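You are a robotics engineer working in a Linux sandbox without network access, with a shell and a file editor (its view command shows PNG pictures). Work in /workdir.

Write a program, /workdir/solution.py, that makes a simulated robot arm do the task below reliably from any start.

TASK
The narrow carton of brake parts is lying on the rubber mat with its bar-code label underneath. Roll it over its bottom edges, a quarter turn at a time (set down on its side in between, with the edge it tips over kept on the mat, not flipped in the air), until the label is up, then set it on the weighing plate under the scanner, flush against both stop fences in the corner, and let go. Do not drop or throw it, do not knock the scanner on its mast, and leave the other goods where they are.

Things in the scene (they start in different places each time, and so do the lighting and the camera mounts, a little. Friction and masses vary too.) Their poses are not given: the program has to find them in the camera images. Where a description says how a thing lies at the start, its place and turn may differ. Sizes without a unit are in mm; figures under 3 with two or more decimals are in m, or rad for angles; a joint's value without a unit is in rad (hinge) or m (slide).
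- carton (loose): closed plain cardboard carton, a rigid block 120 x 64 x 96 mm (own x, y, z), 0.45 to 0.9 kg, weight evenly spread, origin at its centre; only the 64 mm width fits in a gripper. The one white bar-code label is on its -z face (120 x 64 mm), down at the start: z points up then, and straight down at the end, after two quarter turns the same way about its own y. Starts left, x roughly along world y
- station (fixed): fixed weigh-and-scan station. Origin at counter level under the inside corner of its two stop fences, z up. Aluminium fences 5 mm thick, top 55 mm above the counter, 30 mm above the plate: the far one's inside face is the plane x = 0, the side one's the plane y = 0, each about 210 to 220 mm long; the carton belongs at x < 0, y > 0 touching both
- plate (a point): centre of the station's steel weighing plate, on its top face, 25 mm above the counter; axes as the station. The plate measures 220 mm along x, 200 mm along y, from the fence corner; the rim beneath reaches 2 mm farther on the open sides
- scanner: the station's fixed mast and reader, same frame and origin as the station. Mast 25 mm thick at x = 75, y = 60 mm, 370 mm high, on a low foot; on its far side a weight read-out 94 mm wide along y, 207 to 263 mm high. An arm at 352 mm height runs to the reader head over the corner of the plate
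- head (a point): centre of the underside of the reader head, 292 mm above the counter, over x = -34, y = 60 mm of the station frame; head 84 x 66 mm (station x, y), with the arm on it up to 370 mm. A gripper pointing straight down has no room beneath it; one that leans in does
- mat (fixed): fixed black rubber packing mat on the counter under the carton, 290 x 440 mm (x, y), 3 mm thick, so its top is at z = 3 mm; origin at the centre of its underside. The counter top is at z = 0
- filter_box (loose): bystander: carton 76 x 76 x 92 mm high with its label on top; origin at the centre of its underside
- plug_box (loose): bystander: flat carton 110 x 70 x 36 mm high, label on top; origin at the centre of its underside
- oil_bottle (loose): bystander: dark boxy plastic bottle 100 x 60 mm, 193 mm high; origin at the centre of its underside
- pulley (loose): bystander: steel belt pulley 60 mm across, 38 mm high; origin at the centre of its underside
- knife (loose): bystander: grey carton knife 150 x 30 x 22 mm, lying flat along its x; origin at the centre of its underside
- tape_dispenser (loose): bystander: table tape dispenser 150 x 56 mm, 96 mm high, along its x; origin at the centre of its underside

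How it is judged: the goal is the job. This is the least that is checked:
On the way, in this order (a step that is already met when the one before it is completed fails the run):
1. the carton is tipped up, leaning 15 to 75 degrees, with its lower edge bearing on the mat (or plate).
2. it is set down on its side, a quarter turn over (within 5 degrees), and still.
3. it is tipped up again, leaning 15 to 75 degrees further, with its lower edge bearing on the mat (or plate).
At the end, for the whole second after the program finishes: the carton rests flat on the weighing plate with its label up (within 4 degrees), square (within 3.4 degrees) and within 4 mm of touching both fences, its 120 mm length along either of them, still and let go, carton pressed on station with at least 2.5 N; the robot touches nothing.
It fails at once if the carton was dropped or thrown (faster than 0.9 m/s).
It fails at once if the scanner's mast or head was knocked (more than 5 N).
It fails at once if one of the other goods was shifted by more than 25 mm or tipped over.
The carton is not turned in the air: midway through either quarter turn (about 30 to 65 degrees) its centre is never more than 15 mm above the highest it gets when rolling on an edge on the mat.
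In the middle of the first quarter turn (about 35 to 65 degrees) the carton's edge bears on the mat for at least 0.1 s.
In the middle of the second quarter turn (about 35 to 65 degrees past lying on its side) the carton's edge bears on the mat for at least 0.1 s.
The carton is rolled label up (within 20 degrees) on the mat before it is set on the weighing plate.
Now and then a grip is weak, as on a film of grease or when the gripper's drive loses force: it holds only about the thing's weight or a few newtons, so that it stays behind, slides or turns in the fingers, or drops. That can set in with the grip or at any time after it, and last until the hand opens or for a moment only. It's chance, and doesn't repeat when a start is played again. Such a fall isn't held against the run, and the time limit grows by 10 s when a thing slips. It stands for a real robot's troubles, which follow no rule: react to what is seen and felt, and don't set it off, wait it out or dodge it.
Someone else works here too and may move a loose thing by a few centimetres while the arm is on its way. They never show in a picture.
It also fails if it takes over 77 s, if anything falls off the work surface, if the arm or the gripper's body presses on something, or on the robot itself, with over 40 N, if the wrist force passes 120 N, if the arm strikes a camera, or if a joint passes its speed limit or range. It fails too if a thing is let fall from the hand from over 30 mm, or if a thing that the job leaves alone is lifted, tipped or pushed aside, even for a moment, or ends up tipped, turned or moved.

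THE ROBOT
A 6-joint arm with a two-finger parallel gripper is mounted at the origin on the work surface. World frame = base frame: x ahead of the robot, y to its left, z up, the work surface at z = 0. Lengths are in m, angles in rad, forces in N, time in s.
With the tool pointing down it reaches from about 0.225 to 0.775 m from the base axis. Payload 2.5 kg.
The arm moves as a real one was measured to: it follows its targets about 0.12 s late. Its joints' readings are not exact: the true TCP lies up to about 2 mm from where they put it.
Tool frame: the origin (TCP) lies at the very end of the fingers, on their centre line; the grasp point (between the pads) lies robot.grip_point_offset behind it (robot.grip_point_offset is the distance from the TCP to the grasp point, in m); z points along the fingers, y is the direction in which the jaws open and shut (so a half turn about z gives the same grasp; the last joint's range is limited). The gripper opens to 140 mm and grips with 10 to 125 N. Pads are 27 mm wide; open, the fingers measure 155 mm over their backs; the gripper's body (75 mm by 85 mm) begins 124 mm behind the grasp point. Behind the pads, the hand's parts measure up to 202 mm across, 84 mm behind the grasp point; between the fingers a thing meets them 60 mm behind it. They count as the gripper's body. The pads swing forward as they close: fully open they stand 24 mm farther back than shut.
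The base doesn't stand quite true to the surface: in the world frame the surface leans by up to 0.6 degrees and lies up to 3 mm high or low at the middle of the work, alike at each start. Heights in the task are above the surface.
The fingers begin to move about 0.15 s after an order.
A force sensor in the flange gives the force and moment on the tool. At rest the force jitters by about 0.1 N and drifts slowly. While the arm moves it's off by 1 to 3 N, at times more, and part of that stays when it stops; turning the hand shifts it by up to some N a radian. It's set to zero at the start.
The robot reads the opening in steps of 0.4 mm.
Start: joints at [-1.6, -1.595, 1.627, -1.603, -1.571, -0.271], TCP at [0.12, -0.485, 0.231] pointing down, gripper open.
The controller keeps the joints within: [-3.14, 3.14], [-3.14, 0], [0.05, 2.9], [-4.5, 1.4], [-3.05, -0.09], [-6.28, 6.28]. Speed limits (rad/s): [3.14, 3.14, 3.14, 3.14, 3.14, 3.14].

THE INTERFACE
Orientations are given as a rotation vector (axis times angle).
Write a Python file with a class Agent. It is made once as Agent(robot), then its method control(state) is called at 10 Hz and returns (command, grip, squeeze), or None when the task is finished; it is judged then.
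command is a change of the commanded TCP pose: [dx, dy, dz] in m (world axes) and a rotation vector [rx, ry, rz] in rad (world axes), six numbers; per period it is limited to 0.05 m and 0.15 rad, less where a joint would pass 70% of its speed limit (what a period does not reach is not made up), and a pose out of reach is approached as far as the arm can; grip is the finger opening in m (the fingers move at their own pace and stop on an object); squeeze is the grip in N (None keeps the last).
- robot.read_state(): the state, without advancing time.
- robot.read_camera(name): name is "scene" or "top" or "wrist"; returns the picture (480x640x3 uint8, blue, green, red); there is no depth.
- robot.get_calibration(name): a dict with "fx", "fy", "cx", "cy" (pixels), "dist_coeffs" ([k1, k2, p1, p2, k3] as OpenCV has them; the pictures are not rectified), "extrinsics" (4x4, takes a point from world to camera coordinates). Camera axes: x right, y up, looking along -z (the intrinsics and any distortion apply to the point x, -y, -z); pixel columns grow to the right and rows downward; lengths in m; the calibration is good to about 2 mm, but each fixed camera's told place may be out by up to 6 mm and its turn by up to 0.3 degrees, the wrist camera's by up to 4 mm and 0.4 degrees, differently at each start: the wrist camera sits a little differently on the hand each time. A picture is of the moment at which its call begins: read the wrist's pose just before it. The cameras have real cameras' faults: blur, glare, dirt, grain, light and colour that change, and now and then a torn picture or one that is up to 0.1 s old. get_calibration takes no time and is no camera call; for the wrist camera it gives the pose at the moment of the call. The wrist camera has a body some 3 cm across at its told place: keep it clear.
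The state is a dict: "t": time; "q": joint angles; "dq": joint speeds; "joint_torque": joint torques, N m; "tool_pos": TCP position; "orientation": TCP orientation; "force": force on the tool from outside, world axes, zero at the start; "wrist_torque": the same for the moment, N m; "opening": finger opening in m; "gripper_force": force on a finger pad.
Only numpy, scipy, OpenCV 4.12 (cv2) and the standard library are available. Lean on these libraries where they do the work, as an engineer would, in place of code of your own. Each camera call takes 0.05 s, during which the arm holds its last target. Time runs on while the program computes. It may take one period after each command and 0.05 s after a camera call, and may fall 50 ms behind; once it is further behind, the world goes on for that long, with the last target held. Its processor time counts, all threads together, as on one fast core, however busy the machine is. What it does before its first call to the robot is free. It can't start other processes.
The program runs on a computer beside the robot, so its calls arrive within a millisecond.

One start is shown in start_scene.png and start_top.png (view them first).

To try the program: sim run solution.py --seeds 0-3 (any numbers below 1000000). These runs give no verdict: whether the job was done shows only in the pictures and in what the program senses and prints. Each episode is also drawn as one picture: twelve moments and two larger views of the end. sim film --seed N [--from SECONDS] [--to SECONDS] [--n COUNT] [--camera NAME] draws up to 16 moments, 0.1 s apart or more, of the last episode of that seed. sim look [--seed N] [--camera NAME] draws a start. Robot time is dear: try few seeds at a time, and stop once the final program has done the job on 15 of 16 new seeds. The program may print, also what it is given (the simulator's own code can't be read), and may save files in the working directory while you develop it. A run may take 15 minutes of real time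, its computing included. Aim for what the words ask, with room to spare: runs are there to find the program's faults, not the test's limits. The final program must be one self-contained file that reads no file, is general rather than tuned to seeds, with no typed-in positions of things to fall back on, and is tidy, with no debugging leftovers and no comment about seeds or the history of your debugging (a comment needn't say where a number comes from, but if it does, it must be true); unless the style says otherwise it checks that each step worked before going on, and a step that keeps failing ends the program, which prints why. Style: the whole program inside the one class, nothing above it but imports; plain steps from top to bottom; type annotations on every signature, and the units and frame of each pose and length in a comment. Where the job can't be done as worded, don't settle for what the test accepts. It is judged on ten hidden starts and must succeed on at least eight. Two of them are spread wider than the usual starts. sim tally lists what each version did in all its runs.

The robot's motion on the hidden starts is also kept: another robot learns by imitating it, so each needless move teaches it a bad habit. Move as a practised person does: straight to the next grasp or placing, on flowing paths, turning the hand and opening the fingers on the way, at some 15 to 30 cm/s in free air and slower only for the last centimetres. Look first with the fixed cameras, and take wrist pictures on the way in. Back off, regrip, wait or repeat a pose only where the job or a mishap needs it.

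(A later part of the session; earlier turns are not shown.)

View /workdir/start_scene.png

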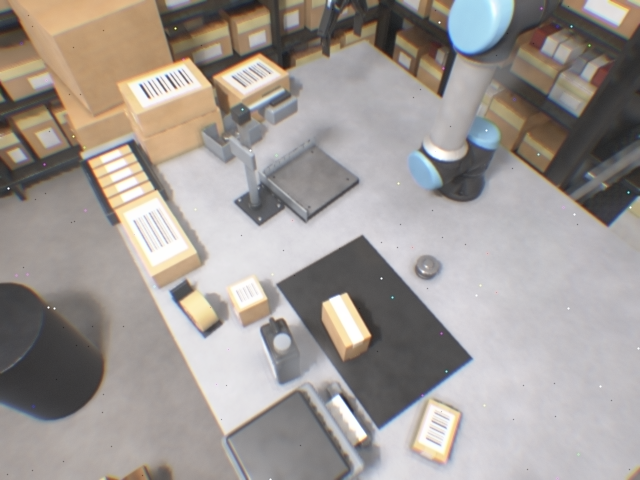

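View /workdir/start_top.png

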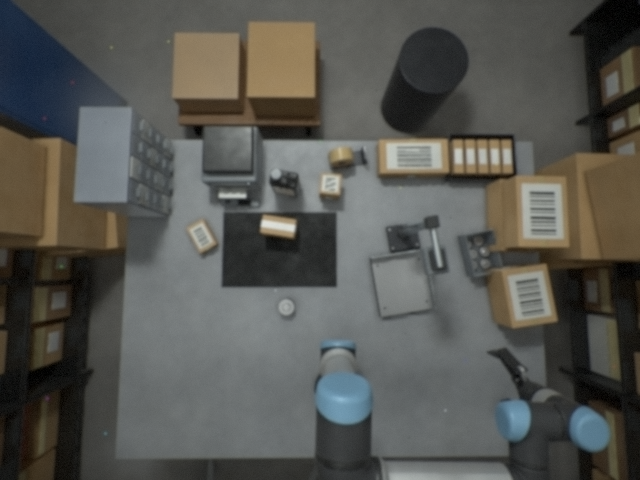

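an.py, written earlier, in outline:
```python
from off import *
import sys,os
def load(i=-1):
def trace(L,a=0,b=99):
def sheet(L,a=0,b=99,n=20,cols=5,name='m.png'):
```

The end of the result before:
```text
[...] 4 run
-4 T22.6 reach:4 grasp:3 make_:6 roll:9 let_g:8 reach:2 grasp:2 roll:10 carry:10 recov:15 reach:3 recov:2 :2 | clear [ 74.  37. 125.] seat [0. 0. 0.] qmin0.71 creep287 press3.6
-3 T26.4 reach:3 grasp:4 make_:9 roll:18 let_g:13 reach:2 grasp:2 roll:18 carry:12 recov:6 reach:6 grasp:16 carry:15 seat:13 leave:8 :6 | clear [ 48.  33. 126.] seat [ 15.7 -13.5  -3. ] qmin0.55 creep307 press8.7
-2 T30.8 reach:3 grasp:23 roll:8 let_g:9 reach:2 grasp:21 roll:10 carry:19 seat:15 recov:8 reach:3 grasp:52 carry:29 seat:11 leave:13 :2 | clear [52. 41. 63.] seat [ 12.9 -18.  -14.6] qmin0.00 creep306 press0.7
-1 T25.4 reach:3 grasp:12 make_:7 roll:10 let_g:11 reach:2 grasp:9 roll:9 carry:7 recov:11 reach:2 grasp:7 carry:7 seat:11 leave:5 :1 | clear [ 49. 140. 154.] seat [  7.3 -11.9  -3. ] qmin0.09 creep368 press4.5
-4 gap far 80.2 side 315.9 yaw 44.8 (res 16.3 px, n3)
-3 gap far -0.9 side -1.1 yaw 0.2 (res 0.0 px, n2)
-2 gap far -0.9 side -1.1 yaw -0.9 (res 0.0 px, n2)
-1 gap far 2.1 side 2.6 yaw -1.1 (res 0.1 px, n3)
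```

```bash
cd /workdir; python3 - <<'E'
from an import *
L=load(221154353);fits(L,18,23);sheet(L,17.1,23,10,name='a.png')
L=load(221162457);fits(L,17,25.5);trace(L,24.9,25.7);sheet(L,18,25.5,5,name='b.png')
L=load(221162524);fits(L,20,26);trace(L,22.1,24.5);sheet(L,20,26,5,name='c.png')
cv2.imwrite('m.png',np.vstack([cv2.imread(c+'.png') for c in 'abc']))
E
```

View /workdir/m.png

```text
18.54 n2 q0.17 [489.4 -26.3  63.3] [-126.4   90. ] hand [ 59.7  -6.9 121.9] 236.2
18.54 n2 q0.43 [446.   59.   64.5] [-134.8   90. ] hand [ 45.8  87.5 129.8] 235.3
18.54 n2 q0.46 [423.   35.5  60. ] [-135.1   90. ] hand [ 74.9  82.3 114.9] 235.3
18.54 n2 q0.29 [489.5 -34.7  81.6] [-95.   97.8] hand [ 53.2 -13.8 104.2] 247.6
18.54 n2 q0.30 [488.  -36.3  89.7] [-91.   99.5] hand [ 50.3 -14.2  96.3] 246.7
18.54 n2 q0.18 [493.1 -22.7  51. ] [-136.8  180. ] hand [ 62.6  -6.2 135. ] -34.9
18.54 n2 q0.31 [409.8  51.6  49.9] [-171.6  180. ] hand [ 81.6 103.1 122.5] -31.8
18.54 n2 q0.33 [418.6  52.3  49.3] [-153.6  180. ] hand [ 75.8  98.4 127.3] -34.6
18.54 n2 q0.27 [499.7 -13.4  54.6] [-120.9  166.1] hand [ 51.6  -2.7 138.2] -51.1
18.54 n2 q0.24 [497.3 -16.   56.3] [-111.8  171.5] hand [ 53.5  -3.3 134.8] -45.7
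18.54 n1 q0.26 [478.6 -20.7  63. ] [-117.8   90. ] hand [ 64.3   4.  119.2] 237.7
18.54 n1 q0.66 [398.    6.7  62.5] [-133.9   90. ] hand [104.   74.   91.6] 235.3
18.54 n1 q0.66 [398.    6.7  62.5] [-134.   90.] hand [104.   73.9  91.6] 235.3
18.54 n1 q0.30 [482.8 -28.7  69.8] [-104.5   99. ] hand [ 61.5  -5.  112.9] 250.3
18.54 n1 q0.36 [484.2 -28.9  63. ] [-101.4  101. ] hand [ 64.5  -5.9 119. ] 254.5
18.54 n1 q0.24 [486.3 -34.6  50.9] [-156.6  180. ] hand [ 73.  -11.8 128. ] -34.4
18.54 n1 q0.48 [402.6  20.4  51. ] [-140.1  180. ] hand [100.9  82.3 107.9] -35.0
18.54 n1 q0.45 [402.5  20.8  50.9] [-140.9  180. ] hand [100.8  82.6 108. ] -35.0
18.54 n1 q0.37 [507.3 -23.7  42.5] [-159.3  158. ] hand [ 58.6 -15.5 148.3] -56.9
18.54 n1 q0.30 [500.1 -25.4  44.2] [-163.   163.4] hand [ 63.3 -12.5 143. ] -51.8
20.01 n1 q0.14 [397.7   7.   62.5] [-134.2   90. ] hand [14.   3.9 85.5] -73.4
20.01 n1 q0.75 [418.2  47.9  63.7] [-133.7   90. ] hand [-26.2  20.6  71.8] -73.4
20.01 n1 q0.75 [418.2  47.9  63.7] [-133.7   90. ] hand [-26.2  20.6  71.8] -73.4
20.01 n1 q0.75 [420.1  49.4  64.7] [-133.9   90. ] hand [-31.9  19.1  66.6] -70.1
20.31 n1 q0.75 [426.4  57.4  64.9] [-134.1   90. ] hand [-33.3  12.2  69.5] -61.8
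20.66 n1 q0.31 [429.3  59.9  64.8] [-134.   90.] hand [-30.7   0.6  67. ] -42.8
20.66 n1 q0.26 [438.2  60.1  63. ] [-148.5   90. ] hand [-36.5  -5.6  63.6] -43.7
20.66 n1 q0.36 [437.1  51.9  63. ] [-135.   90.] hand [-32.  -10.6  68.5] -42.8
21.01 n1 q0.33 [435.4  52.9  64.9] [-134.4   90. ] hand [-12.1  -9.6  28.9] -35.1
21.01 n1 q0.33 [435.1  52.2  63. ] [-134.4   90. ] hand [-13.2  -9.9  30.5] -35.1
21.01 n1 q0.33 [435.1  52.2  63. ] [-134.4   90. ] hand [-13.2  -9.9  30.5] -35.1
21.36 n1 q0.38 [434.   54.5  65.3] [-134.1   90. ] hand [ 0.2 -7.4 10.5] -35.0
21.36 n1 q0.31 [433.   54.3  63.2] [-134.2   90. ] hand [-1.  -6.9 12.4] -35.0
21.36 n1 q0.31 [433.   54.3  63.2] [-134.2   90. ] hand [-1.  -6.9 12.4] -35.0
22.61 n2 q0.27 [427.5  60.4  62.4] [-134.9   90. ] hand [-50.6   1.3  86.1] -35.0
22.61 n2 q0.28 [ 270.  -108.2   63.1] [-86.9  90. ] hand [ 82.2  -3.  274.7] -45.9
22.61 n2 q0.15 [ 262.4 -111.8   63.1] [-123.1   90. ] hand [ 86.7  -0.1 281.1] -35.5
22.61 n2 q0.21 [415.7  58.6  50.8] [-127.9  180. ] hand [-54.7   8.5 100.6] 54.8
22.61 n2 q0.15 [ 269.1 -114.1   51.2] [-122.8  180. ] hand [ 75.2  -6.4 285.5] 54.5
22.61 n2 q0.15 [ 269.1 -114.1   51.2] [-122.8  180. ] hand [ 75.2  -6.4 285.5] 54.5
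22.61 n1 q0.29 [427.7  59.5  63. ] [-134.1   90. ] hand [-50.    0.6  86.2] -35.0
22.61 n1 q0.14 [443.3  56.   62.9] [-168.1   90. ] hand [-54.8 -13.1  79.5] -40.2
22.61 n1 q0.35 [436.3  51.3  63. ] [-134.7   90. ] hand [-50.  -11.4  86.2] -35.0
22.61 n1 q0.29 [414.2  57.1  51. ] [-129.2  180. ] hand [-53.4   8.5 102.2] 54.9
22.61 n1 q0.26 [430.9  47.6  50.9] [-177.1  180. ] hand [-56.3 -10.1  98.3] 46.3
22.61 n1 q0.38 [429.4  41.2  51. ] [-135.2  180. ] hand [-52.9 -13.5 102.9] 55.0
22.61 n1 q0.30 [434.5  55.9  63.1] [-158.2   90. ] hand [-51.1  -6.9  84.5] -37.5
22.61 n1 q0.60 [ 269.8 -108.8   63.1] [-86.9  90. ] hand [ 82.4  -3.3 275.3] -45.9
22.61 n1 q0.37 [ 262.7 -111.8   63.1] [-123.2   90. ] hand [ 86.5  -0.3 281. ] -35.5
22.61 n1 q0.46 [432.7  53.   51.1] [-152.7  180. ] hand [-59.   -7.7  94. ] 53.6
22.61 n1 q0.35 [ 266.7 -116.2   51.2] [-120.6  180. ] hand [ 77.   -6.3 288.2] 54.2
22.61 n1 q0.35 [ 266.7 -116.2   51.2] [-120.6  180. ] hand [ 77.   -6.3 288.2] 54.2
22.61 n2 q0.29 [423.9  47.3  61.6] [-135.7   90. ] hand [-44.6  -5.3  96.4] -35.0
22.61 n2 q0.28 [ 269.7 -108.9   63. ] [-86.9  90. ] hand [ 82.5  -3.3 275.4] -45.9
22.61 n2 q0.15 [ 262.  -112.    63.1] [-122.6   90. ] hand [ 86.9   0.1 281.5] -35.5
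22.61 n2 q0.39 [427.6  50.6  50.2] [-135.9  180. ] hand [-56.7  -5.7  98.9] 55.0
22.61 n2 q0.45 [435.   35.4  50.7] [-135.8  180. ] hand [-53.1 -21.5 103.3] 55.0
22.61 n2 q0.45 [435.   35.4  50.7] [-135.8  180. ] hand [-53.1 -21.5 103.3] 55.0
17.08 n1 q0.57 [527.  -61.9  86.4] [-159.4  179.7] hand [ 5.6 -2.6 16.7] -35.2
17.08 n1 q0.63 [527.2 -62.2  85.7] [-159.4  180.6] hand [ 5.9 -2.9 17.2] -34.2
17.23 n1 q0.48 [530.7 -87.4  87.1] [-165.6  179.9] hand [ 4.7 -2.5 17.8] -35.3
17.23 n1 q0.82 [529.  -87.4  71.1] [-165.6  178.7] hand [15.3 -2.  30. ] -36.5
17.23 n1 q0.44 [532.1 -96.5  88.2] [-167.6  179.8] hand [ 3.3 -2.7 17.3] -35.3
17.23 n1 q0.60 [532.7 -96.7 103.7] [-167.6  180.9] hand [-6.  -3.1  5. ] -34.3
17.23 n1 q0.48 [ 535.  -104.1   86.5] [-169.1  180.5] hand [ 2.2 -3.5 20.2] -34.6
17.23 n1 q0.46 [ 536.9 -104.7   95.8] [-169.1  178.3] hand [-4.6 -4.6 13.6] -36.8
17.48 n1 q0.46 [ 536.2 -113.6   87.3] [-171.3  180. ] hand [ 2.1 -3.3 20.1] -35.2
17.48 n1 q0.50 [ 540.6 -113.7   91.7] [-171.3  171. ] hand [-4.  -4.  19.1] -44.2
17.83 n1 q0.49 [ 541.3 -176.1   84.5] [177.3 179.8] hand [ 4.2 -3.4 21.3] -35.6
17.83 n1 q0.80 [ 541.9 -176.7   68.7] [177.5 179.6] hand [12.9 -4.  34.5] -35.9
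17.83 n1 q0.51 [ 542.1 -186.7   83.8] [175.9 179.9] hand [ 4.6 -3.4 21.2] -35.6
17.83 n1 q0.79 [ 543.  -187.3   68.1] [176.  179.8] hand [13.  -4.  34.6] -35.7
17.83 n1 q0.53 [ 543.9 -194.3   88.8] [174.9 181.5] hand [ 0.8 -3.4 17.4] -34.0
17.83 n1 q0.56 [ 544.4 -195.3   88.6] [174.9 181.7] hand [ 0.4 -4.3 18. ] -33.8
18.38 n1 q0.81 [ 550.6 -241.2   69.2] [173.2 179.6] hand [10.4 -2.5 29.1] -35.9
18.38 n1 q0.52 [ 551.9 -245.7   83.5] [173.2 182.2] hand [ 1.4 -2.5 17.2] -33.4
18.38 n1 q0.53 [ 552.9 -245.6   82.5] [173.2 183.5] hand [ 1.2 -2.2 18.6] -32.0
22.98 n1 q0.62 [ 562.3 -276.7   66.2] [173.2 180.6] hand [ 3.1 -1.1 12.3] -34.9
22.98 n1 q0.61 [ 561.6 -277.9   67.1] [173.2 180.7] hand [ 3.  -2.4 11.3] -34.9
22.98 n1 q0.63 [ 561.7 -277.9   67. ] [173.2 180.9] hand [ 3.  -2.3 11.4] -34.6
22.98 n1 q0.62 [ 561.6 -277.9   67.2] [173.2 180.4] hand [ 3.  -2.4 11.2] -35.1
22.98 n1 q0.52 [ 561.7 -277.9   85.8] [173.2 205.6] hand [-8.  -2.4 -3.8] -9.9
22.98 n1 q0.63 [ 561.4 -277.9   67.3] [173.1 180.2] hand [ 3.  -2.5 11. ] -35.4
22.98 n1 q0.64 [ 561.7 -277.9   66.9] [173.2 180.6] hand [ 3.  -2.4 11.5] -34.9
22.98 n1 q0.64 [ 561.7 -277.9   66.8] [173.2 181. ] hand [ 3.1 -2.4 11.6] -34.5
22.98 n1 q0.43 [ 568.9 -279.1   80.4] [173.3 200.5] hand [-10.7  -2.7   4.7] -15.1
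22.98 n1 q0.56 [ 549.5 -276.    84.7] [173.1 251. ] hand [  2.7  -1.9 -10.2] 35.4
22.98 n1 q0.61 [ 561.6 -277.9   67.1] [173.1 180.2] hand [ 3.  -2.4 11.3] -35.3
22.98 n1 q0.00 [551.2 204.5  66. ] [-90.1  90. ] hand [ 59.1 475.3 -26.9] -85.2
22.98 n1 q0.00 [551.   96.5  54. ] [-90.1 180. ] hand [ 55.7 368.   -9.8] 4.8
23.23 n1 q0.61 [ 543.3 -263.5   82.6] [-168.7   90. ] hand [ 10.2   9.9 -12.7] 235.8
23.23 n1 q0.50 [ 545.3 -267.2   80.6] [-172.4   90. ] hand [ 9.4  6.5 -9.7] 235.3
23.23 n1 q0.54 [ 545.8 -267.2   80.7] [-173.   90.] hand [ 8.9  6.5 -9.6] 235.2
23.23 n1 q0.68 [ 547.5 -263.6   75.6] [-168.1   87.9] hand [10.9 10.3 -4.7] 233.6
23.23 n1 q0.63 [ 547.9 -263.7   75.2] [-167.8   88.2] hand [10.8 10.3 -4.1] 233.9
23.23 n1 q0.69 [ 549.6 -265.9   74.4] [-171.7   88.8] hand [ 9.6  8.3 -2.3] 234.1
23.23 n1 q0.70 [ 549.5 -265.9   74.4] [-171.7   88.8] hand [ 9.7  8.3 -2.3] 234.1
23.23 n1 q0.62 [ 562.  -263.9   75.7] [-171.4  180. ] hand [-0.9 11.8  3.7] -34.6
23.23 n1 q0.64 [ 561.9 -263.5   75.7] [-171.  180.] hand [-0.8 12.1  3.5] -34.5
23.23 n1 q0.60 [ 559.4 -278.2   71.2] [173. 180.] hand [ 2.4 -2.7  6.9] -35.6
23.23 n1 q0.73 [ 565.3 -262.7   86.7] [-170.4  167.9] hand [-9.9 13.3 -3.5] -46.7
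23.23 n1 q0.70 [ 565.1 -262.6   87. ] [-170.3  167.5] hand [-9.9 13.4 -3.9] -47.1
23.23 n1 q0.71 [ 565.2 -262.8   86.6] [-170.4  168.1] hand [-9.7 13.2 -3.4] -46.5
23.23 n1 q0.71 [ 565.1 -262.6   87.1] [-170.2  167.4] hand [-9.9 13.5 -3.9] -47.2
23.62 n1 q0.63 [ 565.5 -259.9   88.2] [-166.7  167.4] hand [-10.   17.3   1.8] -46.7
23.97 n1 q0.47 [ 564.4 -261.6   88.2] [-168.   167.4] hand [-2.2 20.3 53.5] -47.1
23.97 n1 q0.45 [ 561.5 -256.7   73.2] [-163.  180.] hand [ 9.  25.  63.9] -33.6
23.97 n1 q0.73 [ 558.9 -278.5   71.4] [174.5 180. ] hand [11.1  3.  64.6] -35.3
23.97 n1 q0.74 [ 560.2 -278.4   70.2] [174.3 180. ] hand [12.9  4.  79. ] -35.2
24.27 n1 q0.77 [ 560.1 -278.4   69.6] [174.3 180. ] hand [14.4  4.4 75.6] -35.1
24.62 n1 q0.64 [ 561.  -278.4   68.6] [173.1 180. ] hand [ 5.5  1.1 28.4] -35.0
25.37 n1 q0.57 [ 562.7 -277.4   66.5] [173.3 180.6] hand [ 3.2 -1.1 15.2] -34.6
25.37 n1 q0.57 [ 562.3 -278.6   66.7] [173.3 181. ] hand [ 3.4 -2.4 14.9] -34.2
24.97 grasp              [ 555.8 -277.8   80.2] [-0.4  0.   0.6] lean35 F [1.1 1.4 0.4] o100.0 g0 c0
25.07 grasp              [ 555.8 -277.8   80.2] [-0.1  0.1  0.1] lean35 F [1.7 1.3 0.4] o100.0 g0 c0
25.17 grasp              [ 555.8 -277.8   80.2] [-0.  0.  0.] lean35 F [1.7 1.4 0.4] o90.3 g0 c0
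25.27 grasp              [ 555.8 -277.8   80.2] [0.5 0.9 0.2] lean35 F [-15.9  41.3  27.1] o65.6 g17 c0
25.37 carry/follow_loade [ 555.7 -277.8   85.1] [ 1.1  2.2 -4.3] lean35 F [-7.5 22.5 16.2] o62.7 g68 c64
25.52 carry/follow_loade [ 555.1 -276.3   94.7] [  1.5   0.7 -13.6] lean35 F [ 8.8 12.4 -4.6] o62.3 g71 c2
25.62 carry/follow_loade [ 550.2 -264.2   94.8] [  5.1 -11.1 -11.1] lean35 F [  2.6   9.3 -11.8] o62.3 g72 c0
20.27 n1 q0.77 [448.6   2.8  61.2] [-147.2  169.6] hand [ 1.1 -1.1 17.4] -32.8
20.73 n1 q0.82 [447.8  -3.9  83.2] [-149.4  170.8] hand [ 1.3 -1.8 17.9] -32.2
21.18 n1 q0.80 [440.7 -60.3  87.5] [-173.1  178.3] hand [ 1.4 -1.8 17.4] -32.0
21.62 n1 q0.79 [ 434.2 -147.4   83.8] [171.7 182.2] hand [ 1.4 -1.8 17.9] -32.4
22.07 n1 q0.81 [ 438.7 -195.    77.5] [170.4 182.6] hand [ 1.3 -1.8 17.9] -32.3
24.32 n1 q0.83 [ 445.7 -214.5   73.4] [170.5 182.3] hand [ 1.7 -1.9 18. ] -32.7
25.38 n1 q0.96 [ 443.1 -216.6   71.8] [168.7 180. ] hand [-12.2  -3.7  95.5] -35.0
22.23 seat               [ 432.  -198.5   92.6] [-1.2  2.5 -0.5] lean35 F [ 0.5 -0.8 -5.6] o62.7 g70 c0
22.32 seat               [ 432.6 -199.7   92.6] [-1.5  2.8 -0.6] lean35 F [ 0.5 -0.6 -5.3] o62.7 g70 c0
22.43 seat               [ 433.2 -200.9   92.6] [-1.6  2.9 -0.6] lean35 F [-0.  -1.  -4.8] o62.7 g70 c0
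22.52 seat               [ 433.8 -202.2   92.6] [-1.6  2.9 -0.6] lean35 F [-0.2 -0.8 -5.4] o62.7 g70 c0
22.62 seat               [ 434.4 -203.4   92.6] [-1.7  2.9 -0.6] lean35 F [ 0.1 -0.8 -5. ] o62.7 g70 c0
22.73 seat               [ 435.  -204.6   92.6] [-1.6  2.9 -0.6] lean35 F [ 0.2 -1.3 -5.3] o62.7 g70 c1
22.82 seat               [ 435.6 -205.8   92.6] [-1.6  2.9 -0.6] lean35 F [ 0.  -0.2 -5.3] o62.7 g70 c1
22.93 seat               [ 436.2 -207.    92.6] [-1.6  2.9 -0.6] lean35 F [ 0.2 -0.4 -5. ] o62.7 g70 c1
23.02 seat               [ 436.8 -208.2   92.6] [-1.6  2.9 -0.6] lean35 F [ 0.1 -0.7 -5.1] o62.7 g70 c0
23.12 seat               [ 437.4 -209.5   92.6] [-1.6  2.9 -0.6] lean35 F [ 0.2 -0.5 -5.2] o62.7 g70 c0
23.23 seat               [ 438.  -210.7   92.6] [-1.6  2.9 -0.6] lean35 F [ 0.4 -0.8 -5.1] o62.7 g70 c1
23.32 seat               [ 438.6 -211.9   92.6] [-1.6  2.9 -0.6] lean35 F [ 0.  -0.6 -4.7] o62.7 g70 c1
23.43 seat               [ 439.2 -213.1   92.6] [-1.7  3.  -0.8] lean35 F [-1.8  0.5 -4.4] o62.7 g70 c0
23.52 seat               [ 436.7 -213.8   92.6] [ 1.4  2.7 -1. ] lean35 F [-5.2  4.3 -2.5] o62.7 g70 c0
23.62 seat               [ 436.5 -214.9   92.6] [ 1.6  3.  -1.1] lean35 F [-1.7  5.1 -5.6] o62.7 g69 c0
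23.73 seat               [ 437.1 -211.5   92.6] [ 0.  -0.7 -1.2] lean35 F [ 2.8  7.6 -7.1] o62.7 g70 c2
23.82 seat/lower         [ 437.1 -211.5   91.6] [-0.3 -0.6 -0.2] lean35 F [ 3.   6.4 -6.7] o62.3 g70 c1
23.93 seat/lower         [ 437.1 -211.5   90.6] [-0.3  0.2  0.9] lean35 F [ 1.1  1.3 -5.6] o62.3 g71 c0
24.02 seat/lower         [ 437.1 -211.5   89.6] [-0.3  0.4  1.4] lean35 F [ 0.3  0.5 -4.7] o62.3 g71 c0
24.12 seat/lower         [ 437.1 -211.5   88.6] [-0.3  0.5  1.5] lean35 F [ 0.8  0.4 -4.8] o62.3 g71 c0
24.23 seat/lower         [ 437.1 -211.5   89.6] [-0.1  0.4 -0.3] lean35 F [-0.1  1.7  0.5] o62.3 g72 c0
24.32 leave/let_go       [ 437.1 -211.5   89.6] [ 0.2  0.4 -0.5] lean35 F [-0.1  2.3  4.2] o62.3 g72 c32
24.48 leave/let_go       [ 437.1 -211.5   89.6] [ 0.   0.4 -0.3] lean35 F [0.6 1.5 0. ] o62.3 g71 c1
```

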